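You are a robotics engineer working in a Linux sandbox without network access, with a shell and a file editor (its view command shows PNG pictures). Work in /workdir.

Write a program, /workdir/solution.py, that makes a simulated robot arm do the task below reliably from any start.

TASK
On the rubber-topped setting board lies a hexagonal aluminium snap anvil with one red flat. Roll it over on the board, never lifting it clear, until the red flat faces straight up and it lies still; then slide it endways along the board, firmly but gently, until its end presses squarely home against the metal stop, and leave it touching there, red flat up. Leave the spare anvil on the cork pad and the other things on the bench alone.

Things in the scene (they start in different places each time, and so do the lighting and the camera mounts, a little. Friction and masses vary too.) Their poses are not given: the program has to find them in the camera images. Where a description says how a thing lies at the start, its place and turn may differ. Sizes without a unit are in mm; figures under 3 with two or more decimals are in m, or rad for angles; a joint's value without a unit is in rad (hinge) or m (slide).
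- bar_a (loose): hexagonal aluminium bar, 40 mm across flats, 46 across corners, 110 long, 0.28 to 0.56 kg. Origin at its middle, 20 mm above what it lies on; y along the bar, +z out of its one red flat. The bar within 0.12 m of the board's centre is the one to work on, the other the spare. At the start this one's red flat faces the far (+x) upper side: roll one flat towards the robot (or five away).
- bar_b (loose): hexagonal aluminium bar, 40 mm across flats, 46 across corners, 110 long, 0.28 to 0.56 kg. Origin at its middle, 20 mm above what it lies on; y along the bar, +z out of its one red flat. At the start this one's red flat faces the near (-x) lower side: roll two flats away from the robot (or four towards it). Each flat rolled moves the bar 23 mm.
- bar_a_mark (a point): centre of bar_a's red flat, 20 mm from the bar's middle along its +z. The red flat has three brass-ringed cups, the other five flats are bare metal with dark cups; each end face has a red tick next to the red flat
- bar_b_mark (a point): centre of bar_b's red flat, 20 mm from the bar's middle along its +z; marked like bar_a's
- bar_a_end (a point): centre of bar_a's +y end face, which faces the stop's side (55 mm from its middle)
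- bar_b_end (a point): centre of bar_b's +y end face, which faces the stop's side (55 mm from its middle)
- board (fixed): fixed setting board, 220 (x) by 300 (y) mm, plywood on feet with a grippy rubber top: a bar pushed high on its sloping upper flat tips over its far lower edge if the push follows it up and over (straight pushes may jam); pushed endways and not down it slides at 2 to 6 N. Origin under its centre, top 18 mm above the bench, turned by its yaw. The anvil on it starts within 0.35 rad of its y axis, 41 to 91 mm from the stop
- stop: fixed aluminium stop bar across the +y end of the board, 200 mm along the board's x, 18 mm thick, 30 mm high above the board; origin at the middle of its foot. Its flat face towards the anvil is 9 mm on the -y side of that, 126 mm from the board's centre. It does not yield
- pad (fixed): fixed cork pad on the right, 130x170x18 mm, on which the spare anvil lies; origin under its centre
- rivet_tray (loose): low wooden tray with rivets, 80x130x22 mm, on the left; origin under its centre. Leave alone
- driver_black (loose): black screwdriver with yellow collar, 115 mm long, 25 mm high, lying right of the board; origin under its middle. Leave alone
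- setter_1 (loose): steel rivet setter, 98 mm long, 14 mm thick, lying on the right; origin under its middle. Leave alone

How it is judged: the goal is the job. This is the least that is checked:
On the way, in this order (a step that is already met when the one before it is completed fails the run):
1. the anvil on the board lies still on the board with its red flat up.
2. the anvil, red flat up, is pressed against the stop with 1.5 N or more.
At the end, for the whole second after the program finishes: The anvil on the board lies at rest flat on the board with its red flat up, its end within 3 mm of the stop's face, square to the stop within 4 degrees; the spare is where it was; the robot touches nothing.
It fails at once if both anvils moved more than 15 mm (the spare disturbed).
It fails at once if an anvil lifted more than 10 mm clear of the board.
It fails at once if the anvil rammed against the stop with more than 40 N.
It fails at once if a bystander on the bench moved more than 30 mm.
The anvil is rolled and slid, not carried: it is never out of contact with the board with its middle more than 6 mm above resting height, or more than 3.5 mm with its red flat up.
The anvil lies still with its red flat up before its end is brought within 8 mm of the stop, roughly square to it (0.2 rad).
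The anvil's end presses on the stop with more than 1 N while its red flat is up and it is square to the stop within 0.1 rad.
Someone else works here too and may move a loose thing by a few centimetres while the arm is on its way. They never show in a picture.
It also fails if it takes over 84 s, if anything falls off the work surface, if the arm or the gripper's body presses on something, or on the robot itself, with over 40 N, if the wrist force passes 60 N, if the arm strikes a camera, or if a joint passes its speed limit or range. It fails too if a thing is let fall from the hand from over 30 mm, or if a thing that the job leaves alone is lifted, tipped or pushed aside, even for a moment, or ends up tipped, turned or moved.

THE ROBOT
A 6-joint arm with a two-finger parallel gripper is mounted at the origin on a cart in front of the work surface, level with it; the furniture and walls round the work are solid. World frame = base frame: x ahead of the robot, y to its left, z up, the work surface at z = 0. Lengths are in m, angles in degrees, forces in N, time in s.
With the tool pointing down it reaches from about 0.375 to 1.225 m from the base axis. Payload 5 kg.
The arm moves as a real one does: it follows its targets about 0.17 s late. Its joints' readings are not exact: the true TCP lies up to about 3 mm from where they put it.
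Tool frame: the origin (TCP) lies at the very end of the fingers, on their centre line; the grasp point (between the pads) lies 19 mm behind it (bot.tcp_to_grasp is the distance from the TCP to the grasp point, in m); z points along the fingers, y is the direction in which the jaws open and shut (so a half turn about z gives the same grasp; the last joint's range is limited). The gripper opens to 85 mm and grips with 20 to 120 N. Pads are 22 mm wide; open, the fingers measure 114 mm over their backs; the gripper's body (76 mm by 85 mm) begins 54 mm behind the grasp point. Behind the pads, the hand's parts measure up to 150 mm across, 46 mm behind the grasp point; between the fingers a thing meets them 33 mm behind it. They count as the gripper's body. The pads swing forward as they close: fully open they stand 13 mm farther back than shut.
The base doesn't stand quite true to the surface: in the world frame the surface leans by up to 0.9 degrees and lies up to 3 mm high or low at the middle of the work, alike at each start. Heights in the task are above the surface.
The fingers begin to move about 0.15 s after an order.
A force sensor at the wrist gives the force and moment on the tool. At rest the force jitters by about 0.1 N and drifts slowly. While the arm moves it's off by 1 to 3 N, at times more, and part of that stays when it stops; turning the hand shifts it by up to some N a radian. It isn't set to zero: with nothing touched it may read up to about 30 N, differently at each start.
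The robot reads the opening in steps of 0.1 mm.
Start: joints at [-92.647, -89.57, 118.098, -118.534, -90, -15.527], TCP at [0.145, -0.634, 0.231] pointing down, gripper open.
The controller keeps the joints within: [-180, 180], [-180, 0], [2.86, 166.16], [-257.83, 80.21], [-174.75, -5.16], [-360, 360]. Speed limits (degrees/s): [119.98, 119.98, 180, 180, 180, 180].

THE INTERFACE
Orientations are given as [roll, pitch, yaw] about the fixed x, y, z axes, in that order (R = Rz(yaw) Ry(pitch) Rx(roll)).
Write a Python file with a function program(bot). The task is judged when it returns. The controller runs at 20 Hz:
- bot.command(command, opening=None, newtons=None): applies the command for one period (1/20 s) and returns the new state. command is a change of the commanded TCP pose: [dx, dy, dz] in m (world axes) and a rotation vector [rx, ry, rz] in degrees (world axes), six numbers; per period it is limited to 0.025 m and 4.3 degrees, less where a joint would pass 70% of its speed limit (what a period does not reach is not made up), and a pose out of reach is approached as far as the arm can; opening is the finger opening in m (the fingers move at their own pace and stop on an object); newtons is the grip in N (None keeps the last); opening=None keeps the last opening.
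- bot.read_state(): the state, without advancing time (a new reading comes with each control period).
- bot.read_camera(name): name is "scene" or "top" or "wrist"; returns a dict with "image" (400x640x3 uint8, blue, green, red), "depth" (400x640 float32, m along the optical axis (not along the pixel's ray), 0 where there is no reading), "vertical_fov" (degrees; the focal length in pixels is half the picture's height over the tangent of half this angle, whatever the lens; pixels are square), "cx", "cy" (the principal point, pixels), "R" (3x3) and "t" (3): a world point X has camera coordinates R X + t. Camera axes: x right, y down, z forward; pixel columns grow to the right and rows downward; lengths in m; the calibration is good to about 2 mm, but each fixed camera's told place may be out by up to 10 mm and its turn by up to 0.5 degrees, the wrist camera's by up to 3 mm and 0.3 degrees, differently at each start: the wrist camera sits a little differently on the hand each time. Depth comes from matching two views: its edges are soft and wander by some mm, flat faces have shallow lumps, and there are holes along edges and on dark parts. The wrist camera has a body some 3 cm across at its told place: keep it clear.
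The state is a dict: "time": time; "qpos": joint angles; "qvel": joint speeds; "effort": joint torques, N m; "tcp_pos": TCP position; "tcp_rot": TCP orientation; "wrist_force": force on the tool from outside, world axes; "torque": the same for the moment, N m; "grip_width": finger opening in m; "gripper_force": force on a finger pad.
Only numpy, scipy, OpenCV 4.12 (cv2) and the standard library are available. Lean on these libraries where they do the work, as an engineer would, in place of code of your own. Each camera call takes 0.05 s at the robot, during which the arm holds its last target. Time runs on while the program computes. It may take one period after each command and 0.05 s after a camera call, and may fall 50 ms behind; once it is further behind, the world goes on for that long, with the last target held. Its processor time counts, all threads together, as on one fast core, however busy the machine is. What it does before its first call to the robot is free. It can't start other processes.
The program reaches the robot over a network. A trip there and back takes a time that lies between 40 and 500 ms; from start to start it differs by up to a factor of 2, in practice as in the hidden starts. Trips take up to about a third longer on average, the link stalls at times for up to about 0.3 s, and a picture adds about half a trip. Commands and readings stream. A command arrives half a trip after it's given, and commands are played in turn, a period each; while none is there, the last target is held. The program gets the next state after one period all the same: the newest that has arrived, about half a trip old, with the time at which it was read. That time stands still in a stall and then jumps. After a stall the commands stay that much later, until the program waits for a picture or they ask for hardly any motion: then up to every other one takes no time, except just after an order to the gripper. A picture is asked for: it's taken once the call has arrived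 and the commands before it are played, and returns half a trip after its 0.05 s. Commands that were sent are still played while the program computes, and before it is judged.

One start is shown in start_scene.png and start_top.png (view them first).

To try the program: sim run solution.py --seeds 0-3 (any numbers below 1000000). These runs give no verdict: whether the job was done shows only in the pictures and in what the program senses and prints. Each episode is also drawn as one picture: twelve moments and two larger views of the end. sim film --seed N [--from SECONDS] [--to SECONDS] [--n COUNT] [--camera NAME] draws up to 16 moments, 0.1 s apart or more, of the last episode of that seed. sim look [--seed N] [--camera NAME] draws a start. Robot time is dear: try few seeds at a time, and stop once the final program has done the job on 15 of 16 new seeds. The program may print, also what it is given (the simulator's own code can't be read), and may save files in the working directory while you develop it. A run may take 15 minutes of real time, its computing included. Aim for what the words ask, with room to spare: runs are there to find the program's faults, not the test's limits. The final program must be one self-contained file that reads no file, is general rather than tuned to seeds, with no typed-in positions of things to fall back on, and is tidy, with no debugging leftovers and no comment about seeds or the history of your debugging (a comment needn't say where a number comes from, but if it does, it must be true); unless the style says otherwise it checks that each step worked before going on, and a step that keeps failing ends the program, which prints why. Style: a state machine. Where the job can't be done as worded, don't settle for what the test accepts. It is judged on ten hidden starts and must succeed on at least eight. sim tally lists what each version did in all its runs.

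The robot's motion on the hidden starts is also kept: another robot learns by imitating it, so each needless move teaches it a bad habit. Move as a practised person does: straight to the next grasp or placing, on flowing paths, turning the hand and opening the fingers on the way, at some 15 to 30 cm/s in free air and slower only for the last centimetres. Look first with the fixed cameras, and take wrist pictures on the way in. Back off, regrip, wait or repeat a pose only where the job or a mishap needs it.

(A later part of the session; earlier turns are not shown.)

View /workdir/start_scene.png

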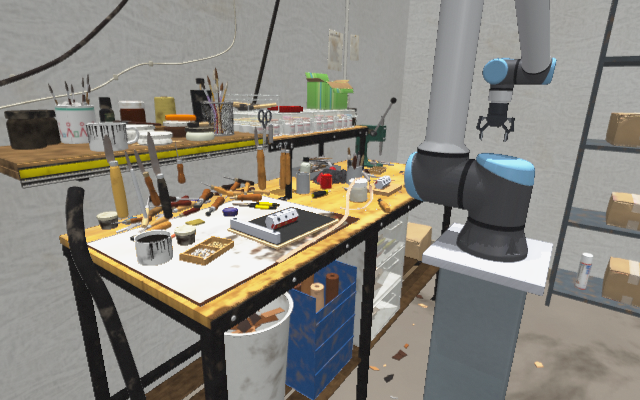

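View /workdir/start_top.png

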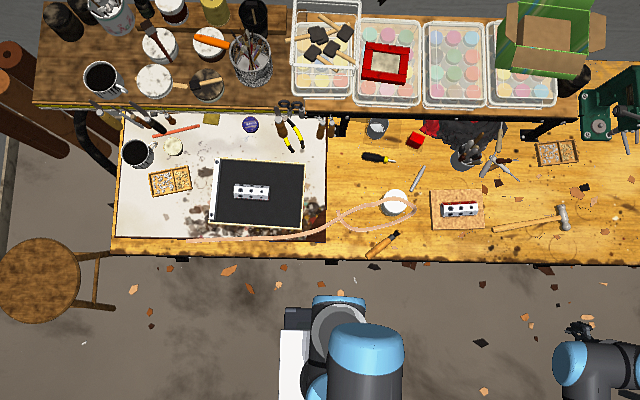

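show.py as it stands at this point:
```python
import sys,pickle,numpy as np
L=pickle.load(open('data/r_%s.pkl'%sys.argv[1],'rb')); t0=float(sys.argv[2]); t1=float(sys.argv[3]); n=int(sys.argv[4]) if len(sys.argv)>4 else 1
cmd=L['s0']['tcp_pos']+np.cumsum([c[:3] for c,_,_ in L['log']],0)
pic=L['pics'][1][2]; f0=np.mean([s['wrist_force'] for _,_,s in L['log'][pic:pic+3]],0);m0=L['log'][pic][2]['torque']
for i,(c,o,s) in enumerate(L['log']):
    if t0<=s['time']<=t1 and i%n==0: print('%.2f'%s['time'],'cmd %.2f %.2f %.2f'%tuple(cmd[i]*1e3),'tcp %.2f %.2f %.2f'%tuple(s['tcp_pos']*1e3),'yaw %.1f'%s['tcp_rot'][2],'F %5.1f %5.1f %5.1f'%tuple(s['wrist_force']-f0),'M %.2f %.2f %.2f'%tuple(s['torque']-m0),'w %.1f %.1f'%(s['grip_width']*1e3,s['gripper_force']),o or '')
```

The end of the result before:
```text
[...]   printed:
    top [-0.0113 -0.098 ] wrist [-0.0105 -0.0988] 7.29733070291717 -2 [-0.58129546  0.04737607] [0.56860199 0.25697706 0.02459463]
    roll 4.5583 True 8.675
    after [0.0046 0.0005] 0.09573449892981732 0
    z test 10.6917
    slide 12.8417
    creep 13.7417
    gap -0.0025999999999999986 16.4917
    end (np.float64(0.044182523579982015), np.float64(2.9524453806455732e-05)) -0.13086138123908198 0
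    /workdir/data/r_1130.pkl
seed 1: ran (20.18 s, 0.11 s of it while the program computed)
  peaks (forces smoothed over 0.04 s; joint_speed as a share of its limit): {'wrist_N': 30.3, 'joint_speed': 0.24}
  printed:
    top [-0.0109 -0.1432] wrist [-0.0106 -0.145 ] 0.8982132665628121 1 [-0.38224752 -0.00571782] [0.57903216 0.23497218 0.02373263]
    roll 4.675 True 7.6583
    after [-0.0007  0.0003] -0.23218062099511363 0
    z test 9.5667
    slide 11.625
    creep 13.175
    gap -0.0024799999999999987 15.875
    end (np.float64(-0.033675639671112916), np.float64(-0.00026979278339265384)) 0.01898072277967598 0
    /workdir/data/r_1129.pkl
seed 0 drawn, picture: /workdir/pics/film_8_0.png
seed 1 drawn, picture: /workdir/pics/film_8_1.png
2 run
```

```bash
cd /workdir; python3 show.py 1130 4.5 18.5
```

```bash
cd /workdir; python3 show.py 1129 5.5 18 2
```

View /workdir/pics/film_8_0.png

```text
4.52 cmd 568.88 256.75 93.64 tcp 568.67 224.55 104.86 yaw 82.0 F  -0.0   0.7  -0.4 M 0.05 0.01 0.00 w 75.0 0.0 
4.56 cmd 568.91 258.58 93.00 tcp 568.72 230.93 102.62 yaw 83.1 F   0.3   1.4  -0.5 M 0.06 0.01 0.00 w 75.0 0.0 
4.97 cmd 569.02 258.55 92.39 tcp 568.88 257.67 93.29 yaw 87.4 F  -0.0   0.0  -0.1 M 0.00 0.00 0.00 w 75.0 0.0 
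5.03 cmd 569.31 258.44 90.62 tcp 568.89 258.05 93.17 yaw 87.4 F  -0.1   0.1   0.0 M -0.02 0.00 0.01 w 75.0 0.0 
5.08 cmd 569.80 258.26 87.65 tcp 568.89 258.27 93.09 yaw 87.5 F   0.1  -0.1   0.0 M -0.02 -0.00 0.00 w 75.0 0.0 
5.12 cmd 570.49 258.00 83.49 tcp 568.91 258.41 93.06 yaw 87.5 F  -0.3  -0.1   0.1 M -0.02 0.00 0.00 w 75.0 0.0 
5.17 cmd 571.37 257.67 78.14 tcp 568.93 258.48 92.99 yaw 87.5 F  -0.2  -0.2   0.3 M -0.03 0.00 0.00 w 75.0 0.0 
5.22 cmd 572.40 257.29 71.61 tcp 569.01 258.51 92.69 yaw 87.5 F   0.1  -0.1   0.6 M -0.02 0.00 0.01 w 75.0 0.0 
5.27 cmd 573.11 257.03 65.08 tcp 569.15 258.48 92.12 yaw 87.6 F   0.2  -0.3   0.8 M -0.02 0.01 0.01 w 75.0 0.0 
5.33 cmd 573.44 256.90 59.27 tcp 569.48 258.39 90.55 yaw 87.7 F  -0.1   0.2   0.4 M -0.01 0.01 0.00 w 75.0 0.0 
5.38 cmd 573.51 256.88 54.13 tcp 569.91 258.29 88.21 yaw 87.8 F  -0.1   0.4   1.0 M -0.01 0.01 0.01 w 75.0 0.0 
5.42 cmd 573.51 256.88 49.18 tcp 570.51 258.11 84.84 yaw 87.9 F  -0.2   0.1   0.8 M -0.02 0.01 0.01 w 75.0 0.0 
5.47 cmd 573.51 256.88 44.24 tcp 571.23 257.86 80.35 yaw 88.1 F  -0.1   0.1   0.9 M -0.02 0.01 0.00 w 75.0 0.0 
5.53 cmd 573.51 256.88 39.29 tcp 571.96 257.59 75.18 yaw 88.3 F   0.0  -0.2   1.1 M -0.03 -0.01 0.00 w 75.0 0.0 
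5.58 cmd 573.51 256.88 34.35 tcp 572.54 257.35 69.65 yaw 88.5 F  -0.0   0.1   0.6 M -0.02 -0.02 0.00 w 75.0 0.0 
5.62 cmd 573.51 256.88 29.60 tcp 572.95 257.17 64.13 yaw 88.7 F  -0.1   0.3   0.2 M -0.03 -0.03 0.00 w 75.0 0.0 
5.67 cmd 573.59 256.88 25.96 tcp 573.20 257.05 58.76 yaw 88.7 F   0.6   0.0   0.6 M -0.03 -0.01 0.00 w 75.0 0.0 
5.72 cmd 574.41 256.86 23.65 tcp 573.37 256.98 53.55 yaw 88.8 F   0.6  -0.4   0.8 M -0.03 -0.02 0.01 w 75.0 0.0 
5.78 cmd 576.02 256.83 22.46 tcp 573.48 256.94 48.45 yaw 88.8 F   0.1  -0.3   0.5 M -0.01 -0.01 0.00 w 75.0 0.0 
5.83 cmd 578.00 256.79 22.19 tcp 573.54 256.92 43.43 yaw 88.8 F   0.3  -0.3   0.4 M -0.01 -0.01 -0.00 w 75.0 0.0 
5.87 cmd 580.31 256.75 22.28 tcp 573.55 256.91 39.34 yaw 88.9 F   0.3  -0.4   0.4 M -0.02 -0.01 0.01 w 75.0 0.0 
5.92 cmd 582.52 256.70 23.09 tcp 573.60 256.88 34.11 yaw 88.9 F   0.4   0.0   0.6 M -0.01 0.00 -0.00 w 75.0 0.0 
5.97 cmd 584.24 256.67 24.55 tcp 573.82 256.86 30.26 yaw 88.9 F  -0.0  -0.1   0.2 M -0.02 0.04 0.00 w 75.0 0.0 
6.03 cmd 585.75 256.64 26.18 tcp 574.45 256.84 27.29 yaw 88.9 F  -0.2   0.4   0.1 M -0.02 0.04 -0.00 w 75.0 0.0 
6.08 cmd 587.27 256.61 27.81 tcp 575.56 256.81 25.26 yaw 88.9 F  -0.3   0.4  -0.1 M -0.02 0.03 -0.00 w 75.0 0.0 
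6.12 cmd 588.78 256.58 29.44 tcp 577.09 256.78 24.04 yaw 88.9 F  -0.2   0.2  -0.2 M -0.02 0.02 0.01 w 75.0 0.0 
6.17 cmd 590.29 256.55 31.08 tcp 578.89 256.74 23.56 yaw 88.9 F  -0.2   0.0   0.3 M -0.02 0.00 0.00 w 75.0 0.0 
6.22 cmd 591.81 256.52 32.71 tcp 580.71 256.70 23.74 yaw 88.9 F  -4.3  -0.4   1.2 M -0.04 1.23 -0.00 w 75.0 2.4 
6.28 cmd 593.32 256.49 34.34 tcp 582.24 256.67 24.33 yaw 88.9 F  -3.9   0.1   0.7 M -0.03 1.01 0.00 w 75.0 1.8 
6.33 cmd 594.84 256.46 35.97 tcp 583.84 256.64 25.37 yaw 88.9 F  -4.0  -0.2   1.5 M -0.04 1.04 0.01 w 75.0 1.9 
6.38 cmd 596.35 256.43 37.60 tcp 585.45 256.62 26.67 yaw 88.9 F  -3.8   0.0   1.5 M -0.04 1.14 0.02 w 75.0 2.0 
6.42 cmd 597.87 256.40 39.23 tcp 587.03 256.60 28.12 yaw 88.9 F  -5.0  -0.1   2.2 M -0.05 1.33 0.01 w 75.0 2.3 
6.47 cmd 599.38 256.37 40.86 tcp 588.58 256.58 29.65 yaw 88.9 F  -5.6   0.1   3.9 M -0.07 1.58 0.01 w 75.0 2.7 
6.53 cmd 600.90 256.34 42.49 tcp 590.12 256.55 31.26 yaw 88.9 F  -5.9  -0.7   4.5 M -0.11 1.69 0.02 w 75.0 2.8 
6.58 cmd 602.41 256.31 44.12 tcp 591.77 256.52 32.90 yaw 88.9 F  -2.0  -0.0   1.2 M -0.03 0.50 0.01 w 75.0 0.9 
6.62 cmd 603.76 256.28 45.58 tcp 593.46 256.49 34.59 yaw 88.9 F  -0.5   0.1   0.1 M -0.02 0.07 0.01 w 75.0 0.2 
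6.67 cmd 604.24 256.27 46.28 tcp 595.05 256.46 36.23 yaw 88.9 F  -0.2   0.2   0.2 M -0.02 0.05 0.00 w 75.0 0.1 
6.72 cmd 603.61 256.29 46.09 tcp 596.60 256.43 37.87 yaw 88.9 F   0.2   0.1   0.2 M -0.01 0.02 0.00 w 75.0 0.1 
6.78 cmd 601.97 256.32 45.14 tcp 598.13 256.39 39.51 yaw 88.9 F  -0.2  -0.1   0.0 M -0.02 0.01 0.00 w 75.0 0.0 
6.83 cmd 599.72 256.36 43.66 tcp 599.66 256.36 41.13 yaw 88.9 F   0.3   0.0   0.2 M -0.02 -0.00 0.01 w 75.0 0.0 
6.88 cmd 598.01 256.40 41.13 tcp 601.10 256.34 42.69 yaw 88.9 F   0.2   0.1   0.6 M -0.01 -0.02 0.00 w 75.0 0.0 
6.92 cmd 596.92 256.42 37.09 tcp 602.27 256.32 43.99 yaw 88.9 F   0.1   0.3   0.7 M -0.02 -0.05 0.00 w 75.0 0.0 
6.97 cmd 596.60 256.42 32.30 tcp 602.87 256.31 44.84 yaw 88.9 F   0.3   0.1   0.7 M -0.02 -0.06 0.00 w 75.0 0.0 
7.03 cmd 596.60 256.42 27.89 tcp 602.77 256.35 45.10 yaw 88.9 F   0.5   0.0   0.4 M -0.01 -0.06 -0.00 w 75.0 0.0 
7.08 cmd 596.88 256.42 24.72 tcp 601.91 256.39 44.69 yaw 88.9 F   0.3   0.1   0.8 M -0.02 -0.04 0.00 w 75.0 0.0 
7.12 cmd 597.99 256.40 22.87 tcp 600.72 256.39 43.51 yaw 88.9 F  -0.1   0.2   1.2 M -0.01 -0.01 0.00 w 75.0 0.0 
7.17 cmd 599.91 256.36 22.02 tcp 599.51 256.42 41.43 yaw 88.9 F  -0.2   0.4   1.0 M -0.01 0.02 -0.01 w 75.0 0.0 
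7.22 cmd 601.86 256.32 21.95 tcp 598.51 256.44 38.42 yaw 88.9 F   0.0   0.2   0.6 M -0.02 0.01 0.01 w 75.0 0.0 
7.28 cmd 604.25 256.27 22.25 tcp 597.80 256.44 34.88 yaw 88.9 F  -0.0  -0.1   0.1 M -0.02 0.02 0.00 w 75.0 0.0 
7.32 cmd 606.30 256.23 23.34 tcp 597.44 256.43 31.90 yaw 88.9 F   0.0   0.1   0.2 M -0.03 0.04 0.01 w 75.0 0.0 
7.38 cmd 607.88 256.20 24.91 tcp 597.50 256.38 28.24 yaw 88.9 F   0.1   0.2  -0.0 M -0.03 0.04 -0.00 w 75.0 0.0 
7.42 cmd 609.40 256.17 26.55 tcp 598.18 256.32 25.88 yaw 88.9 F  -0.5   0.3  -0.2 M -0.01 0.04 0.00 w 75.0 0.0 
7.47 cmd 610.91 256.14 28.18 tcp 599.33 256.33 24.30 yaw 88.9 F  -0.1   0.2  -0.2 M -0.02 0.03 0.01 w 75.0 0.0 
7.53 cmd 612.42 256.11 29.81 tcp 600.92 256.30 23.44 yaw 88.9 F   0.1   0.3  -0.1 M -0.02 0.01 -0.00 w 75.0 0.0 
7.58 cmd 613.94 256.08 31.44 tcp 602.67 256.27 23.25 yaw 88.9 F   0.2   0.3  -0.4 M -0.02 -0.00 -0.00 w 75.0 0.0 
7.62 cmd 615.45 256.05 33.07 tcp 604.51 256.24 23.69 yaw 88.9 F  -0.1   0.2  -0.4 M -0.02 -0.01 0.00 w 75.0 0.0 
7.67 cmd 616.97 256.02 34.70 tcp 606.26 256.21 24.59 yaw 88.9 F  -0.2   0.2  -0.0 M -0.02 -0.00 0.00 w 75.0 0.0 
7.72 cmd 618.48 255.99 36.33 tcp 607.77 256.18 25.70 yaw 88.9 F  -3.8   0.3   0.5 M -0.02 0.99 0.00 w 75.0 1.8 
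7.78 cmd 620.00 255.96 37.96 tcp 609.19 256.15 26.97 yaw 88.9 F  -3.9   0.3   1.2 M -0.03 1.10 0.00 w 75.0 1.9 
7.83 cmd 621.51 255.93 39.59 tcp 610.71 256.14 28.43 yaw 88.9 F  -4.2   0.2   1.9 M -0.04 1.22 0.01 w 75.0 2.1 
7.88 cmd 623.03 255.90 41.22 tcp 612.25 256.11 29.99 yaw 88.9 F  -4.7   0.3   3.2 M -0.06 1.42 0.02 w 75.0 2.4 
7.92 cmd 624.54 255.87 42.86 tcp 613.77 256.09 31.59 yaw 88.9 F  -5.6   0.2   4.5 M -0.10 1.67 0.02 w 75.0 2.8 
7.97 cmd 626.05 255.84 44.49 tcp 615.33 256.06 33.23 yaw 88.9 F  -3.8  -0.2   2.7 M -0.07 1.04 0.01 w 75.0 1.7 
8.03 cmd 627.58 255.81 45.88 tcp 617.01 256.03 34.91 yaw 88.9 F  -1.0   0.1   0.4 M -0.04 0.29 0.01 w 75.0 0.5 
8.07 cmd 629.23 255.78 46.05 tcp 618.67 256.00 36.59 yaw 88.9 F  -0.1   0.5  -0.1 M -0.02 0.05 -0.00 w 75.0 0.1 
8.12 cmd 631.48 255.74 45.05 tcp 620.23 255.96 38.23 yaw 88.9 F  -0.4   0.2   0.2 M -0.02 0.03 0.00 w 75.0 0.1 
8.18 cmd 634.09 255.68 43.75 tcp 621.77 255.93 39.87 yaw 88.9 F  -0.3   0.3   0.2 M -0.02 0.02 -0.00 w 75.0 0.0 
8.22 cmd 635.31 255.66 42.47 tcp 623.31 255.90 41.49 yaw 88.9 F  -0.2   0.2   0.5 M -0.03 0.01 -0.00 w 75.0 0.0 
8.28 cmd 635.13 255.66 41.06 tcp 624.87 255.87 43.01 yaw 88.9 F   0.1   0.1   0.4 M -0.03 0.01 0.00 w 75.0 0.0 
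8.32 cmd 633.42 255.70 39.31 tcp 626.50 255.86 44.13 yaw 88.9 F  -0.1  -0.6   0.9 M -0.03 0.02 0.01 w 75.0 0.0 
8.38 cmd 630.31 255.76 37.43 tcp 628.30 255.83 44.61 yaw 88.9 F  -0.3  -0.3   0.4 M -0.03 0.03 0.00 w 75.0 0.0 
8.43 cmd 626.77 255.83 35.66 tcp 630.28 255.79 44.49 yaw 88.9 F   0.0  -0.1   0.6 M -0.02 -0.00 0.01 w 75.0 0.0 
8.47 cmd 623.23 255.90 33.90 tcp 632.07 255.74 43.91 yaw 88.9 F   0.2  -0.1   0.6 M -0.03 -0.04 0.01 w 75.0 0.0 
8.53 cmd 619.71 255.97 32.16 tcp 633.22 255.71 42.98 yaw 88.9 F   0.4   0.3   0.3 M -0.03 -0.08 -0.00 w 75.0 0.0 
8.57 cmd 616.97 256.02 30.80 tcp 633.45 255.70 41.76 yaw 88.9 F   0.8  -0.0   0.2 M -0.02 -0.10 0.00 w 75.0 0.0 
8.62 cmd 615.34 256.05 29.99 tcp 632.56 255.78 40.30 yaw 88.9 F   0.7  -0.5   0.1 M -0.03 -0.08 0.00 w 75.0 0.0 
8.68 cmd 614.78 256.07 29.71 tcp 630.74 255.77 38.68 yaw 88.9 F   0.6  -0.2   0.1 M -0.02 -0.07 0.01 w 75.0 0.0 
9.03 cmd 615.36 256.12 29.71 tcp 615.75 256.05 30.20 yaw 88.9 F  -0.1  -0.2   0.6 M -0.03 0.02 0.00 w 75.0 0.0 0.03
9.09 cmd 617.10 256.28 29.69 tcp 615.29 256.06 29.97 yaw 88.9 F  -0.3  -0.1   0.4 M -0.02 0.02 0.01 w 75.0 0.0 
9.14 cmd 618.84 256.43 29.67 tcp 615.08 256.06 29.86 yaw 88.9 F   0.1   0.1   0.4 M -0.03 0.00 0.00 w 75.0 0.0 
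9.19 cmd 619.42 256.49 29.67 tcp 614.95 256.06 29.80 yaw 88.9 F   0.0  -0.2   0.4 M -0.03 0.00 0.01 w 75.0 0.0 
9.24 cmd 619.42 256.49 29.67 tcp 614.91 256.07 29.77 yaw 88.9 F  -0.1  -0.0   0.3 M -0.03 0.01 -0.00 w 75.0 0.0 
9.29 cmd 619.42 256.49 29.67 tcp 615.09 256.08 29.74 yaw 88.9 F  -0.0  -0.1   0.2 M -0.03 0.03 -0.00 w 75.0 0.0 
9.34 cmd 619.42 256.49 29.67 tcp 615.71 256.13 29.71 yaw 88.9 F   0.2   0.1   0.1 M -0.02 0.02 -0.00 w 72.5 0.0 
9.39 cmd 619.42 256.49 29.67 tcp 616.67 256.20 29.70 yaw 88.9 F  -0.1   0.1   0.3 M -0.02 -0.00 0.01 w 65.7 0.0 
9.44 cmd 619.42 256.49 29.67 tcp 617.64 256.28 29.70 yaw 88.9 F   0.0   0.2   0.6 M -0.02 -0.02 0.00 w 58.5 0.0 
9.45 cmd 619.42 256.49 29.67 tcp 617.77 256.29 29.70 yaw 88.9 F   0.1   0.1   0.3 M -0.02 -0.01 0.00 w 57.3 0.0 
9.54 cmd 619.42 256.49 29.67 tcp 618.57 256.43 29.63 yaw 89.0 F  -7.7  -0.9  10.1 M -0.21 2.50 0.01 w 45.0 19.1 
9.59 cmd 619.42 256.49 29.67 tcp 618.72 256.44 29.66 yaw 89.0 F -10.9  -2.0  12.8 M -0.55 3.15 0.01 w 45.0 19.4 
9.64 cmd 619.42 256.49 29.67 tcp 618.75 256.45 29.66 yaw 89.0 F -12.3  -2.5  14.1 M -0.67 3.57 0.01 w 45.0 19.5 
9.69 cmd 619.42 256.49 29.67 tcp 618.77 256.45 29.65 yaw 89.0 F -13.1  -2.5  14.8 M -0.73 3.79 -0.00 w 45.0 19.6 
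9.74 cmd 619.42 256.49 29.67 tcp 618.79 256.46 29.66 yaw 89.0 F -13.8  -2.7  15.2 M -0.77 3.90 0.01 w 45.0 19.6 
9.79 cmd 619.42 256.49 29.67 tcp 618.79 256.46 29.66 yaw 89.0 F -13.8  -2.8  15.2 M -0.78 3.95 0.00 w 45.0 19.6 
9.84 cmd 619.42 256.49 29.67 tcp 618.90 256.47 29.68 yaw 89.0 F  -9.6  -2.0  11.1 M -0.53 2.78 0.01 w 45.0 19.2 
9.89 cmd 619.42 256.49 29.67 tcp 618.97 256.47 29.69 yaw 89.0 F -10.0  -2.0  11.3 M -0.52 2.85 0.01 w 45.0 19.2 
9.94 cmd 619.42 256.49 29.67 tcp 618.98 256.48 29.69 yaw 89.0 F -10.2  -1.9  11.7 M -0.54 2.96 0.01 w 45.0 19.3 
9.99 cmd 619.42 256.49 29.67 tcp 618.98 256.48 29.68 yaw 89.0 F -10.4  -1.9  12.0 M -0.54 2.97 0.01 w 45.0 19.3 
10.04 cmd 619.42 256.49 29.67 tcp 618.98 256.48 29.67 yaw 89.0 F -10.5  -2.0  12.0 M -0.55 2.99 0.01 w 45.0 19.3 
10.09 cmd 619.42 256.49 29.67 tcp 618.98 256.48 29.68 yaw 89.0 F -10.5  -2.0  12.1 M -0.55 2.99 0.02 w 45.0 19.3 
10.14 cmd 619.42 256.49 29.67 tcp 618.98 256.48 29.68 yaw 89.0 F -10.5  -2.0  12.0 M -0.55 2.99 0.02 w 45.0 19.3 
10.19 cmd 619.42 256.49 29.67 tcp 618.98 256.48 29.68 yaw 89.0 F -10.2  -1.9  12.1 M -0.55 2.99 0.00 w 45.0 19.3 
10.24 cmd 619.42 256.49 29.67 tcp 618.97 256.48 29.68 yaw 89.0 F -10.3  -2.1  12.1 M -0.55 2.98 0.02 w 45.0 19.3 
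10.29 cmd 619.42 256.49 29.67 tcp 618.98 256.48 29.68 yaw 89.0 F -10.4  -2.1  11.9 M -0.54 2.99 0.01 w 45.0 19.3 
10.34 cmd 619.42 256.49 29.67 tcp 618.98 256.48 29.67 yaw 89.0 F -10.4  -2.0  11.9 M -0.55 2.99 0.01 w 45.0 19.3 
10.39 cmd 619.42 256.49 29.67 tcp 618.97 256.48 29.67 yaw 89.0 F -10.3  -2.0  11.8 M -0.55 2.99 0.01 w 45.0 19.3 
10.44 cmd 619.42 256.49 29.67 tcp 618.98 256.48 29.67 yaw 89.0 F -10.4  -1.9  12.1 M -0.55 2.99 0.01 w 45.0 19.3 
10.49 cmd 619.42 256.49 29.67 tcp 618.98 256.48 29.68 yaw 89.0 F -10.5  -2.1  11.9 M -0.54 2.99 0.01 w 45.0 19.3 
10.54 cmd 619.42 256.49 29.67 tcp 618.97 256.48 29.68 yaw 89.0 F -10.3  -2.0  12.0 M -0.55 2.99 0.02 w 45.0 19.3 
10.59 cmd 619.42 256.49 29.67 tcp 618.98 256.48 29.67 yaw 89.0 F -10.3  -2.0  12.0 M -0.55 2.99 0.01 w 45.0 19.3 
10.64 cmd 619.42 256.49 29.67 tcp 618.97 256.48 29.67 yaw 89.0 F -10.5  -2.1  11.9 M -0.55 2.99 0.01 w 45.0 19.3 
10.69 cmd 619.42 256.49 29.67 tcp 618.98 256.48 29.68 yaw 89.0 F -10.4  -1.9  12.1 M -0.56 2.98 0.01 w 45.0 19.3 
10.74 cmd 619.42 256.49 29.62 tcp 618.98 256.48 29.68 yaw 89.0 F -10.4  -2.1  12.0 M -0.55 2.99 0.01 w 45.0 19.3 
10.79 cmd 619.42 256.49 29.57 tcp 618.99 256.47 29.68 yaw 89.0 F -10.4  -2.0  11.9 M -0.54 2.99 0.01 w 45.0 19.3 
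10.84 cmd 619.42 256.49 29.52 tcp 618.98 256.48 29.68 yaw 89.0 F -10.3  -2.0  12.0 M -0.55 2.99 0.01 w 45.0 19.3 
10.89 cmd 619.42 256.49 29.47 tcp 618.97 256.47 29.67 yaw 89.0 F -10.4  -2.1  12.1 M -0.55 2.99 0.01 w 45.0 19.3 
10.94 cmd 619.42 256.49 29.42 tcp 618.98 256.48 29.68 yaw 89.0 F -10.4  -2.1  12.2 M -0.56 3.02 0.02 w 45.0 19.3 
10.99 cmd 619.42 256.49 29.37 tcp 618.99 256.48 29.67 yaw 89.0 F -10.9  -2.0  12.7 M -0.57 3.11 0.01 w 45.0 19.4 
11.04 cmd 619.42 256.49 29.32 tcp 618.99 256.48 29.66 yaw 89.0 F -11.3  -2.2  13.6 M -0.61 3.24 0.02 w 45.0 19.4 
11.09 cmd 619.42 256.49 29.27 tcp 618.99 256.48 29.64 yaw 89.0 F -11.8  -2.3  14.7 M -0.65 3.42 0.02 w 45.0 19.5 
11.14 cmd 619.42 256.49 29.22 tcp 619.00 256.48 29.63 yaw 89.0 F -12.7  -2.6  15.9 M -0.70 3.60 0.01 w 45.0 19.6 
11.19 cmd 619.42 256.49 29.17 tcp 619.00 256.48 29.60 yaw 89.0 F -13.2  -2.6  17.0 M -0.74 3.80 0.02 w 45.0 19.7 
11.24 cmd 619.42 256.49 29.12 tcp 619.01 256.48 29.59 yaw 89.0 F -13.8  -2.9  18.0 M -0.79 3.99 0.01 w 45.0 19.8 
11.29 cmd 619.42 256.49 29.07 tcp 619.02 256.48 29.58 yaw 89.0 F -14.6  -3.1  19.3 M -0.84 4.19 0.02 w 45.0 19.9 
11.34 cmd 619.42 256.49 29.02 tcp 619.02 256.49 29.56 yaw 89.0 F -15.2  -3.1  20.5 M -0.89 4.39 0.02 w 45.0 20.1 
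11.38 cmd 619.42 256.49 28.97 tcp 619.03 256.49 29.55 yaw 89.0 F -16.0  -3.4  21.7 M -0.93 4.57 0.02 w 45.0 20.2 
11.44 cmd 619.42 256.49 28.92 tcp 619.03 256.49 29.53 yaw 89.0 F -16.7  -3.7  23.1 M -0.99 4.81 0.02 w 45.0 20.3 
11.49 cmd 619.42 256.49 28.87 tcp 619.05 256.48 29.51 yaw 89.0 F -17.4  -3.8  24.4 M -1.03 5.00 0.02 w 45.0 20.4 
11.54 cmd 619.42 256.49 28.87 tcp 619.05 256.49 29.50 yaw 89.0 F -18.0  -4.0  25.5 M -1.09 5.21 0.02 w 45.0 20.5 
11.59 cmd 619.42 256.49 28.87 tcp 619.03 256.49 29.46 yaw 89.0 F -18.2  -3.7  25.8 M -1.04 5.31 0.04 w 45.0 20.5 
11.64 cmd 619.42 256.49 28.87 tcp 619.04 256.49 29.43 yaw 89.0 F -19.2  -4.2  27.6 M -1.12 5.58 0.05 w 45.0 20.7 
11.69 cmd 619.42 256.49 28.87 tcp 619.04 256.51 29.42 yaw 89.0 F -19.8  -4.1  28.3 M -1.14 5.78 0.06 w 45.0 20.8 
11.74 cmd 619.42 256.49 28.87 tcp 619.04 256.51 29.40 yaw 89.0 F -20.2  -4.4  29.6 M -1.19 5.95 0.05 w 45.0 20.9 
11.79 cmd 619.42 256.49 28.87 tcp 619.04 256.51 29.38 yaw 89.0 F -20.3  -4.4  29.8 M -1.22 6.03 0.07 w 45.0 21.0 
< truncated lines 134-136 >
...  -4.3  30.5 M -1.23 6.16 0.07 w 45.0 21.0 
11.99 cmd 619.42 256.49 28.87 tcp 619.05 256.51 29.37 yaw 89.0 F -20.7  -4.4  30.6 M -1.24 6.16 0.08 w 45.0 21.0 
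12.04 cmd 619.42 256.49 28.87 tcp 619.04 256.50 29.36 yaw 89.0 F -20.8  -4.5  30.7 M -1.24 6.17 0.07 w 45.0 21.0 
12.09 cmd 619.42 256.49 28.87 tcp 619.04 256.51 29.36 yaw 89.0 F -20.7  -4.4  30.8 M -1.24 6.18 0.07 w 45.0 21.0 
12.14 cmd 619.42 256.49 29.10 tcp 619.04 256.50 29.36 yaw 89.0 F -20.8  -4.5  30.6 M -1.24 6.18 0.07 w 45.0 21.0 
12.19 cmd 619.42 256.49 29.43 tcp 619.05 256.51 29.37 yaw 89.0 F -20.8  -4.5  30.6 M -1.25 6.18 0.07 w 45.0 21.0 
12.24 cmd 619.42 256.49 29.67 tcp 619.04 256.51 29.37 yaw 89.0 F -20.8  -4.5  30.6 M -1.25 6.18 0.07 w 45.0 21.0 
12.29 cmd 619.42 256.49 29.67 tcp 619.05 256.50 29.37 yaw 89.0 F -20.9  -4.5  30.7 M -1.23 6.17 0.08 w 45.0 21.0 
12.34 cmd 619.42 256.49 29.67 tcp 619.04 256.51 29.38 yaw 89.0 F -20.4  -4.4  29.8 M -1.22 6.06 0.07 w 45.0 21.0 
12.39 cmd 619.42 256.49 29.67 tcp 619.03 256.50 29.42 yaw 89.0 F -18.7  -3.9  26.6 M -1.10 5.56 0.06 w 45.0 20.6 
12.44 cmd 619.42 256.49 29.67 tcp 619.00 256.50 29.48 yaw 89.0 F -16.2  -3.1  21.4 M -0.91 4.75 0.06 w 45.0 20.1 
12.48 cmd 619.42 256.49 29.67 tcp 618.98 256.50 29.53 yaw 89.0 F -13.7  -2.6  17.3 M -0.75 4.05 0.06 w 45.0 19.8 
12.54 cmd 619.42 256.49 29.67 tcp 618.95 256.50 29.57 yaw 89.0 F -11.7  -2.1  13.7 M -0.60 3.47 0.06 w 45.0 19.5 
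12.59 cmd 619.42 256.49 29.67 tcp 618.94 256.49 29.59 yaw 89.0 F -10.9  -1.8  12.2 M -0.53 3.20 0.05 w 45.0 19.3 
12.64 cmd 619.42 256.49 29.67 tcp 618.94 256.49 29.60 yaw 89.0 F -10.3  -1.7  11.6 M -0.48 3.05 0.06 w 45.0 19.3 
12.69 cmd 619.42 256.49 29.67 tcp 618.93 256.49 29.60 yaw 89.0 F -10.1  -1.6  11.0 M -0.46 2.98 0.05 w 45.0 19.3 
12.74 cmd 619.42 256.49 29.67 tcp 618.92 256.49 29.61 yaw 89.0 F  -9.9  -1.6  10.8 M -0.45 2.93 0.05 w 45.0 19.2 
12.79 cmd 619.42 256.49 29.67 tcp 618.93 256.49 29.61 yaw 89.0 F  -9.8  -1.4  10.7 M -0.44 2.91 0.06 w 45.0 19.2 
12.84 cmd 619.42 256.49 29.67 tcp 618.93 256.49 29.61 yaw 89.0 F  -9.7  -1.5  10.7 M -0.43 2.90 0.05 w 45.0 19.2 
12.89 cmd 619.47 256.82 29.67 tcp 618.93 256.49 29.61 yaw 89.0 F  -9.8  -1.5  10.6 M -0.43 2.89 0.05 w 45.0 19.2 
12.94 cmd 619.61 257.80 29.67 tcp 618.93 256.49 29.61 yaw 89.0 F  -9.7  -1.5  10.5 M -0.43 2.88 0.06 w 45.0 19.2 
12.99 cmd 619.85 259.35 29.67 tcp 618.92 256.50 29.61 yaw 89.0 F  -9.7  -1.5  10.7 M -0.43 2.88 0.06 w 45.0 19.2 
13.04 cmd 620.09 261.00 29.66 tcp 618.93 256.49 29.62 yaw 89.0 F  -9.7  -1.4  10.6 M -0.42 2.88 0.06 w 45.0 19.2 
13.09 cmd 620.33 262.65 29.66 tcp 618.93 256.52 29.62 yaw 89.0 F  -9.9  -1.9  10.7 M -0.58 2.93 0.06 w 45.0 19.2 
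13.14 cmd 620.58 264.29 29.66 tcp 618.93 256.64 29.61 yaw 88.9 F  -8.5  -3.8  10.0 M -1.03 2.53 0.11 w 45.0 19.1 
13.19 cmd 620.82 265.94 29.66 tcp 619.17 256.91 29.66 yaw 88.7 F  -3.8  -5.4   5.7 M -1.52 1.21 0.09 w 45.0 19.6 
13.23 cmd 621.07 267.64 29.66 tcp 619.43 257.43 29.68 yaw 88.5 F  -1.5  -4.8   2.8 M -1.32 0.52 0.08 w 45.0 20.0 
13.29 cmd 621.34 269.43 29.66 tcp 619.75 258.63 29.70 yaw 88.0 F  -0.9  -4.6   2.0 M -1.25 0.32 0.07 w 45.0 20.1 
13.34 cmd 621.62 271.34 29.66 tcp 619.99 259.91 29.71 yaw 87.5 F  -0.8  -4.5   2.5 M -1.26 0.31 0.07 w 45.0 20.1 
13.39 cmd 621.93 273.41 29.66 tcp 620.23 261.34 29.71 yaw 86.9 F  -0.6  -4.6   2.6 M -1.27 0.30 0.08 w 45.0 20.1 
13.44 cmd 622.26 275.66 29.65 tcp 620.47 262.86 29.71 yaw 86.3 F  -1.2  -4.1   2.9 M -1.28 0.29 0.08 w 45.0 20.2 
13.49 cmd 622.63 278.16 29.65 tcp 620.72 264.45 29.72 yaw 85.6 F  -1.3  -4.5   2.8 M -1.31 0.30 0.07 w 45.0 20.2 
13.54 cmd 623.04 280.89 29.65 tcp 620.97 266.11 29.72 yaw 85.0 F  -1.0  -4.4   2.8 M -1.34 0.29 0.07 w 45.0 20.2 
13.59 cmd 623.45 283.72 29.65 tcp 621.24 267.86 29.73 yaw 84.4 F  -0.7  -5.0   2.7 M -1.38 0.32 0.07 w 45.0 20.2 
13.64 cmd 623.86 286.46 29.65 tcp 621.51 269.72 29.72 yaw 83.8 F  -1.2  -5.2   2.8 M -1.39 0.31 0.08 w 45.0 20.2 
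13.69 cmd 624.13 288.29 29.65 tcp 621.82 271.71 29.73 yaw 83.2 F  -0.7  -4.7   3.2 M -1.40 0.30 0.07 w 45.0 20.2 
13.74 cmd 624.24 289.00 29.65 tcp 622.15 273.87 29.73 yaw 82.7 F  -1.0  -5.1   3.5 M -1.45 0.31 0.07 w 45.0 20.2 
13.79 cmd 624.26 289.12 29.65 tcp 622.52 276.23 29.75 yaw 82.3 F  -1.3  -5.7   3.9 M -1.47 0.30 0.05 w 45.0 20.2 
13.84 cmd 624.27 289.24 29.65 tcp 622.91 278.73 29.76 yaw 82.0 F  -1.2  -5.5   3.8 M -1.48 0.32 0.06 w 45.0 20.2 
13.89 cmd 624.29 289.36 29.65 tcp 623.31 281.30 29.78 yaw 81.8 F  -0.9  -5.0   3.6 M -1.45 0.30 0.05 w 45.0 20.2 
13.94 cmd 624.31 289.47 29.65 tcp 623.66 283.63 29.78 yaw 81.7 F  -1.4  -4.9   3.7 M -1.41 0.29 0.04 w 45.0 20.2 
13.99 cmd 624.33 289.59 29.65 tcp 623.94 285.50 29.78 yaw 81.7 F  -1.1  -4.8   4.4 M -1.41 0.29 0.05 w 45.0 20.2 
14.04 cmd 624.34 289.71 29.65 tcp 624.17 286.80 29.81 yaw 81.6 F  -0.8  -4.9   4.1 M -1.50 0.27 0.05 w 45.0 20.3 
14.09 cmd 624.36 289.83 29.65 tcp 624.28 287.66 29.81 yaw 81.6 F  -1.1  -5.4   4.5 M -1.56 0.29 0.05 w 45.0 20.3 
14.13 cmd 624.38 289.95 29.65 tcp 624.36 288.13 29.81 yaw 81.6 F  -0.9  -5.5   4.4 M -1.59 0.31 0.05 w 45.0 20.3 
14.19 cmd 624.40 290.07 29.65 tcp 624.42 288.59 29.81 yaw 81.6 F  -0.9  -5.7   4.6 M -1.60 0.30 0.05 w 45.0 20.3 
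14.24 cmd 624.41 290.19 29.65 tcp 624.45 288.86 29.81 yaw 81.6 F  -1.0  -5.7   4.6 M -1.62 0.32 0.05 w 45.0 20.3 
14.29 cmd 624.43 290.31 29.64 tcp 624.49 289.06 29.80 yaw 81.6 F  -0.9  -5.6   4.5 M -1.62 0.32 0.05 w 45.0 20.3 
14.34 cmd 624.45 290.42 29.64 tcp 624.52 289.24 29.82 yaw 81.6 F  -1.1  -5.8   4.6 M -1.63 0.32 0.06 w 45.0 20.3 
14.39 cmd 624.47 290.54 29.64 tcp 624.54 289.38 29.82 yaw 81.6 F  -1.0  -5.8   4.6 M -1.63 0.33 0.06 w 45.0 20.3 
14.44 cmd 624.48 290.66 29.64 tcp 624.56 289.52 29.82 yaw 81.6 F  -0.9  -5.8   4.5 M -1.63 0.31 0.05 w 45.0 20.3 
14.49 cmd 624.50 290.78 29.64 tcp 624.58 289.64 29.82 yaw 81.6 F  -0.9  -5.8   4.6 M -1.63 0.32 0.05 w 45.0 20.3 
14.54 cmd 624.52 290.90 29.64 tcp 624.60 289.77 29.82 yaw 81.6 F  -1.0  -5.9   4.6 M -1.64 0.32 0.05 w 45.0 20.3 
14.59 cmd 624.54 291.02 29.64 tcp 624.61 289.88 29.81 yaw 81.6 F  -1.0  -5.8   4.4 M -1.64 0.31 0.05 w 45.0 20.3 
14.64 cmd 624.55 291.14 29.64 tcp 624.64 290.01 29.82 yaw 81.6 F  -1.0  -6.0   4.5 M -1.65 0.32 0.05 w 45.0 20.3 
14.69 cmd 624.57 291.26 29.64 tcp 624.65 290.13 29.81 yaw 81.6 F  -1.0  -5.9   4.5 M -1.64 0.31 0.05 w 45.0 20.3 
14.74 cmd 624.59 291.37 29.64 tcp 624.67 290.25 29.81 yaw 81.6 F  -1.0  -5.9   4.4 M -1.64 0.31 0.05 w 45.0 20.3 
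14.79 cmd 624.61 291.49 29.64 tcp 624.69 290.37 29.81 yaw 81.6 F  -1.0  -5.9   4.6 M -1.65 0.32 0.05 w 45.0 20.3 
14.84 cmd 624.62 291.61 29.64 tcp 624.71 290.48 29.81 yaw 81.6 F  -1.0  -6.0   4.5 M -1.64 0.32 0.05 w 45.0 20.3 
14.89 cmd 624.64 291.73 29.64 tcp 624.73 290.60 29.81 yaw 81.6 F  -1.0  -5.9   4.7 M -1.65 0.31 0.05 w 45.0 20.3 
14.94 cmd 624.66 291.85 29.64 tcp 624.74 290.72 29.82 yaw 81.6 F  -1.0  -6.1   4.6 M -1.65 0.31 0.05 w 45.0 20.3 
14.99 cmd 624.68 291.97 29.64 tcp 624.76 290.84 29.82 yaw 81.6 F  -0.8  -5.9   4.6 M -1.65 0.32 0.05 w 45.0 20.3 
15.04 cmd 624.69 292.09 29.64 tcp 624.78 290.95 29.81 yaw 81.6 F  -1.1  -5.9   4.5 M -1.65 0.32 0.05 w 45.0 20.3 
15.09 cmd 624.71 292.20 29.64 tcp 624.80 291.07 29.82 yaw 81.6 F  -1.1  -5.8   4.8 M -1.65 0.32 0.06 w 45.0 20.3 
15.14 cmd 624.73 292.32 29.64 tcp 624.82 291.19 29.83 yaw 81.6 F  -1.2  -5.8   4.6 M -1.66 0.32 0.05 w 45.0 20.3 
15.19 cmd 624.75 292.44 29.64 tcp 624.84 291.31 29.82 yaw 81.6 F  -0.9  -5.8   4.7 M -1.65 0.31 0.05 w 45.0 20.3 
15.24 cmd 624.77 292.56 29.64 tcp 624.85 291.43 29.82 yaw 81.6 F  -0.9  -5.9   4.7 M -1.66 0.32 0.05 w 45.0 20.3 
15.29 cmd 624.78 292.68 29.64 tcp 624.87 291.55 29.82 yaw 81.6 F  -1.0  -5.8   4.7 M -1.66 0.32 0.05 w 45.0 20.3 
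15.34 cmd 624.80 292.80 29.64 tcp 624.89 291.66 29.82 yaw 81.6 F  -1.1  -6.0   4.7 M -1.66 0.32 0.05 w 45.0 20.3 
15.39 cmd 624.82 292.92 29.64 tcp 624.90 291.78 29.82 yaw 81.6 F  -1.0  -6.1   4.8 M -1.67 0.32 0.05 w 45.0 20.3 
15.43 cmd 624.84 293.04 29.64 tcp 624.92 291.88 29.82 yaw 81.6 F  -1.0  -6.0   4.7 M -1.67 0.31 0.04 w 45.0 20.3 
15.49 cmd 624.85 293.15 29.64 tcp 624.94 292.03 29.82 yaw 81.6 F  -1.1  -6.1   4.7 M -1.66 0.31 0.04 w 45.0 20.3 
15.54 cmd 624.87 293.27 29.64 tcp 624.95 292.14 29.81 yaw 81.6 F  -1.1  -6.1   4.8 M -1.67 0.32 0.05 w 45.0 20.3 
15.59 cmd 624.89 293.39 29.64 tcp 624.98 292.26 29.82 yaw 81.6 F  -1.1  -6.2   4.8 M -1.67 0.32 0.05 w 45.0 20.3 
15.64 cmd 624.91 293.51 29.64 tcp 625.01 292.38 29.83 yaw 81.6 F  -0.8  -6.1   4.7 M -1.67 0.31 0.05 w 45.0 20.3 
15.69 cmd 624.92 293.63 29.64 tcp 625.02 292.50 29.82 yaw 81.6 F  -0.9  -6.1   4.7 M -1.67 0.31 0.06 w 45.0 20.3 
15.74 cmd 624.94 293.75 29.64 tcp 625.03 292.62 29.83 yaw 81.6 F  -0.7  -6.0   4.8 M -1.67 0.32 0.04 w 45.0 20.3 
15.79 cmd 624.96 293.87 29.64 tcp 625.06 292.73 29.83 yaw 81.6 F  -0.7  -5.9   4.7 M -1.67 0.32 0.05 w 45.0 20.3 
15.84 cmd 624.98 293.99 29.64 tcp 625.08 292.85 29.83 yaw 81.6 F  -0.9  -5.9   4.7 M -1.68 0.33 0.05 w 45.0 20.3 
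15.89 cmd 624.99 294.10 29.64 tcp 625.09 292.97 29.83 yaw 81.6 F  -0.9  -6.0   4.8 M -1.68 0.32 0.05 w 45.0 20.3 
15.94 cmd 625.01 294.22 29.64 tcp 625.10 293.09 29.82 yaw 81.6 F  -0.9  -5.8   4.7 M -1.68 0.32 0.05 w 45.0 20.3 
15.99 cmd 625.03 294.34 29.64 tcp 625.13 293.20 29.83 yaw 81.6 F  -1.1  -5.9   4.9 M -1.67 0.32 0.05 w 45.0 20.3 
16.04 cmd 625.05 294.46 29.64 tcp 625.15 293.32 29.83 yaw 81.6 F  -0.9  -6.1   4.8 M -1.68 0.32 0.05 w 45.0 20.3 
16.09 cmd 625.06 294.58 29.64 tcp 625.16 293.44 29.83 yaw 81.6 F  -1.2  -7.1   5.3 M -2.03 0.41 0.05 w 45.0 20.3 
16.14 cmd 625.08 294.70 29.64 tcp 625.17 293.47 29.82 yaw 81.6 F  -1.7  -8.7   6.2 M -2.47 0.57 0.06 w 45.0 20.4 
16.19 cmd 625.10 294.82 29.64 tcp 625.17 293.51 29.81 yaw 81.6 F  -2.2 -10.2   6.9 M -2.90 0.73 0.07 w 45.0 20.4 
16.24 cmd 625.12 294.93 29.64 tcp 625.17 293.55 29.81 yaw 81.6 F  -3.0 -11.9   7.7 M -3.32 0.87 0.07 w 45.0 20.5 
16.29 cmd 625.13 295.05 29.64 tcp 625.18 293.58 29.80 yaw 81.5 F  -3.4 -13.4   8.4 M -3.73 1.01 0.08 w 45.0 20.5 
16.34 cmd 625.15 295.17 29.64 tcp 625.19 293.60 29.79 yaw 81.5 F  -3.9 -14.9   9.1 M -4.15 1.16 0.09 w 45.0 20.6 
16.39 cmd 625.17 295.29 29.64 tcp 625.19 293.64 29.79 yaw 81.5 F  -4.5 -16.4  10.0 M -4.57 1.31 0.10 w 45.0 20.6 
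16.40 cmd 625.19 295.41 29.64 tcp 625.19 293.64 29.79 yaw 81.5 F  -4.7 -16.7  10.0 M -4.64 1.32 0.10 w 45.0 20.6 
16.49 cmd 625.20 295.53 29.64 tcp 625.21 293.69 29.78 yaw 81.5 F  -5.4 -19.4  11.4 M -5.40 1.59 0.11 w 45.0 20.7 
16.54 cmd 625.20 295.53 29.64 tcp 625.22 293.73 29.78 yaw 81.5 F  -6.0 -20.9  12.2 M -5.82 1.73 0.12 w 45.0 20.8 
16.59 cmd 625.20 295.53 29.64 tcp 625.21 293.75 29.77 yaw 81.5 F  -6.4 -22.3  12.8 M -6.18 1.86 0.13 w 45.0 20.8 
16.63 cmd 625.20 295.53 29.64 tcp 625.22 293.78 29.77 yaw 81.5 F  -6.8 -23.3  13.4 M -6.47 1.96 0.13 w 45.0 20.9 
16.69 cmd 625.20 295.53 29.64 tcp 625.23 293.81 29.76 yaw 81.5 F  -7.5 -24.9  14.1 M -6.98 2.14 0.15 w 45.0 20.9 
16.74 cmd 625.20 295.53 29.64 tcp 625.23 293.85 29.75 yaw 81.5 F  -5.8 -22.0  11.6 M -6.17 1.65 -0.09 w 45.0 20.7 
16.78 cmd 625.20 295.53 29.64 tcp 625.25 294.00 29.73 yaw 81.5 F  -6.0 -22.9  11.3 M -6.39 1.69 0.07 w 45.0 20.7 
16.83 cmd 625.20 295.53 29.64 tcp 625.26 294.03 29.71 yaw 81.5 F  -6.5 -24.4  12.3 M -6.82 1.83 0.08 w 45.0 20.8 
16.89 cmd 625.20 295.53 29.64 tcp 625.26 294.04 29.71 yaw 81.5 F  -6.6 -25.0  12.6 M -6.95 1.89 0.08 w 45.0 20.8 
16.94 cmd 625.20 295.53 29.64 tcp 625.26 294.05 29.72 yaw 81.5 F  -6.8 -25.1  12.8 M -7.00 1.90 0.08 w 45.0 20.8 
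16.99 cmd 625.20 295.53 29.64 tcp 625.27 294.05 29.72 yaw 81.5 F  -6.8 -25.3  12.9 M -7.02 1.92 0.08 w 45.0 20.8 
17.04 cmd 625.20 295.53 29.64 tcp 625.26 294.05 29.71 yaw 81.5 F  -6.9 -25.4  13.0 M -7.04 1.92 0.09 w 45.0 20.8 
17.09 cmd 625.20 295.53 29.64 tcp 625.26 294.05 29.71 yaw 81.5 F  -6.8 -25.4  12.9 M -7.05 1.92 0.09 w 45.0 20.8 
17.13 cmd 625.20 295.53 29.64 tcp 625.27 294.05 29.72 yaw 81.5 F  -6.8 -25.3  12.9 M -7.06 1.92 0.09 w 45.0 20.8 
17.19 cmd 625.20 295.53 29.64 tcp 625.26 294.05 29.72 yaw 81.5 F  -6.8 -25.4  12.9 M -7.06 1.92 0.09 w 45.0 20.8 
17.24 cmd 625.20 295.53 29.64 tcp 625.26 294.05 29.71 yaw 81.5 F  -6.7 -25.3  12.9 M -7.06 1.93 0.09 w 45.0 20.8 
17.29 cmd 625.20 295.53 29.64 tcp 625.26 294.05 29.71 yaw 81.5 F  -6.8 -25.6  12.9 M -7.06 1.93 0.09 w 45.0 20.8 
17.34 cmd 625.20 295.53 29.64 tcp 625.26 294.05 29.71 yaw 81.5 F  -6.7 -25.3  12.9 M -7.06 1.93 0.09 w 45.0 20.8 
17.39 cmd 625.20 295.53 29.64 tcp 625.26 294.05 29.72 yaw 81.5 F  -6.7 -25.5  12.9 M -7.06 1.92 0.10 w 45.0 20.8 
17.44 cmd 625.20 295.53 29.64 tcp 625.26 294.05 29.71 yaw 81.5 F  -6.8 -25.4  12.8 M -7.06 1.92 0.08 w 45.0 20.8 
17.49 cmd 625.20 295.53 29.64 tcp 625.26 294.05 29.71 yaw 81.5 F  -6.8 -25.4  12.9 M -7.06 1.92 0.09 w 45.0 20.8 
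17.54 cmd 625.20 295.53 29.64 tcp 625.26 294.05 29.71 yaw 81.5 F  -6.7 -25.4  13.1 M -7.06 1.92 0.09 w 45.0 20.8 0.075
17.59 cmd 625.20 295.53 29.64 tcp 625.26 294.05 29.72 yaw 81.5 F  -6.7 -25.2  12.8 M -7.06 1.93 0.10 w 45.0 20.8 
17.64 cmd 625.20 295.53 29.64 tcp 625.26 294.05 29.72 yaw 81.5 F  -6.7 -25.4  12.9 M -7.06 1.93 0.09 w 45.0 20.8 
17.69 cmd 625.20 295.53 29.64 tcp 625.27 294.05 29.72 yaw 81.5 F  -6.7 -25.3  12.8 M -7.06 1.92 0.08 w 45.0 20.8 
17.74 cmd 625.20 295.53 29.64 tcp 625.26 294.05 29.72 yaw 81.5 F  -6.9 -25.4  12.9 M -7.06 1.93 0.08 w 45.0 20.8 
17.79 cmd 625.20 295.53 29.64 tcp 625.26 294.06 29.72 yaw 81.5 F  -6.8 -25.3  12.7 M -7.06 1.92 0.09 w 45.0 20.8 
17.84 cmd 625.20 295.53 29.64 tcp 625.24 294.21 29.69 yaw 81.5 F  -0.0   1.4  -0.4 M 0.15 -0.00 0.00 w 46.4 0.0 
17.89 cmd 625.20 295.53 29.64 tcp 625.24 295.15 29.68 yaw 81.5 F  -0.1   0.6   0.3 M 0.01 0.01 0.00 w 53.2 0.0 
17.94 cmd 625.20 295.53 29.64 tcp 625.25 295.39 29.69 yaw 81.6 F  -0.0   0.1   0.3 M -0.02 0.00 0.00 w 60.5 0.0 
17.99 cmd 625.20 295.53 29.64 tcp 625.23 295.47 29.66 yaw 81.6 F   0.0   0.2   0.3 M -0.02 0.00 0.00 w 67.7 0.0 
18.03 cmd 625.20 295.53 29.64 tcp 625.21 295.50 29.65 yaw 81.6 F   0.0   0.0   0.4 M -0.03 0.00 0.01 w 73.4 0.0 
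18.09 cmd 625.20 295.53 29.64 tcp 625.21 295.51 29.65 yaw 81.6 F  -0.1   0.0   0.4 M -0.02 0.00 0.01 w 75.0 0.0 
18.14 cmd 625.20 295.53 29.64 tcp 625.22 295.52 29.65 yaw 81.6 F   0.1  -0.0   0.4 M -0.03 -0.00 0.00 w 75.0 0.0 
18.18 cmd 625.20 295.53 29.64 tcp 625.20 295.52 29.64 yaw 81.6 F   0.1  -0.0   0.2 M -0.03 0.00 0.01 w 75.0 0.0 
18.24 cmd 625.20 295.53 29.64 tcp 625.21 295.52 29.64 yaw 81.6 F   0.1  -0.0   0.2 M -0.03 0.00 0.01 w 75.0 0.0 
18.28 cmd 625.20 295.53 29.64 tcp 625.21 295.53 29.65 yaw 81.6 F   0.2   0.1   0.2 M -0.03 0.00 0.00 w 75.0 0.0 
18.34 cmd 625.20 295.53 29.64 tcp 625.20 295.52 29.64 yaw 81.6 F   0.1  -0.0   0.2 M -0.02 -0.00 0.00 w 75.0 0.0 
18.39 cmd 625.20 295.53 30.61 tcp 625.21 295.52 29.64 yaw 81.6 F   0.0  -0.1   0.3 M -0.03 0.01 0.00 w 75.0 0.0 
18.44 cmd 625.20 295.53 32.20 tcp 625.21 295.53 29.65 yaw 81.6 F   0.2   0.1   0.2 M -0.02 0.01 -0.00 w 75.0 0.0 
18.49 cmd 625.20 295.53 35.29 tcp 625.21 295.52 29.65 yaw 81.6 F   0.1   0.1   0.3 M -0.03 -0.00 0.01 w 75.0 0.0
```

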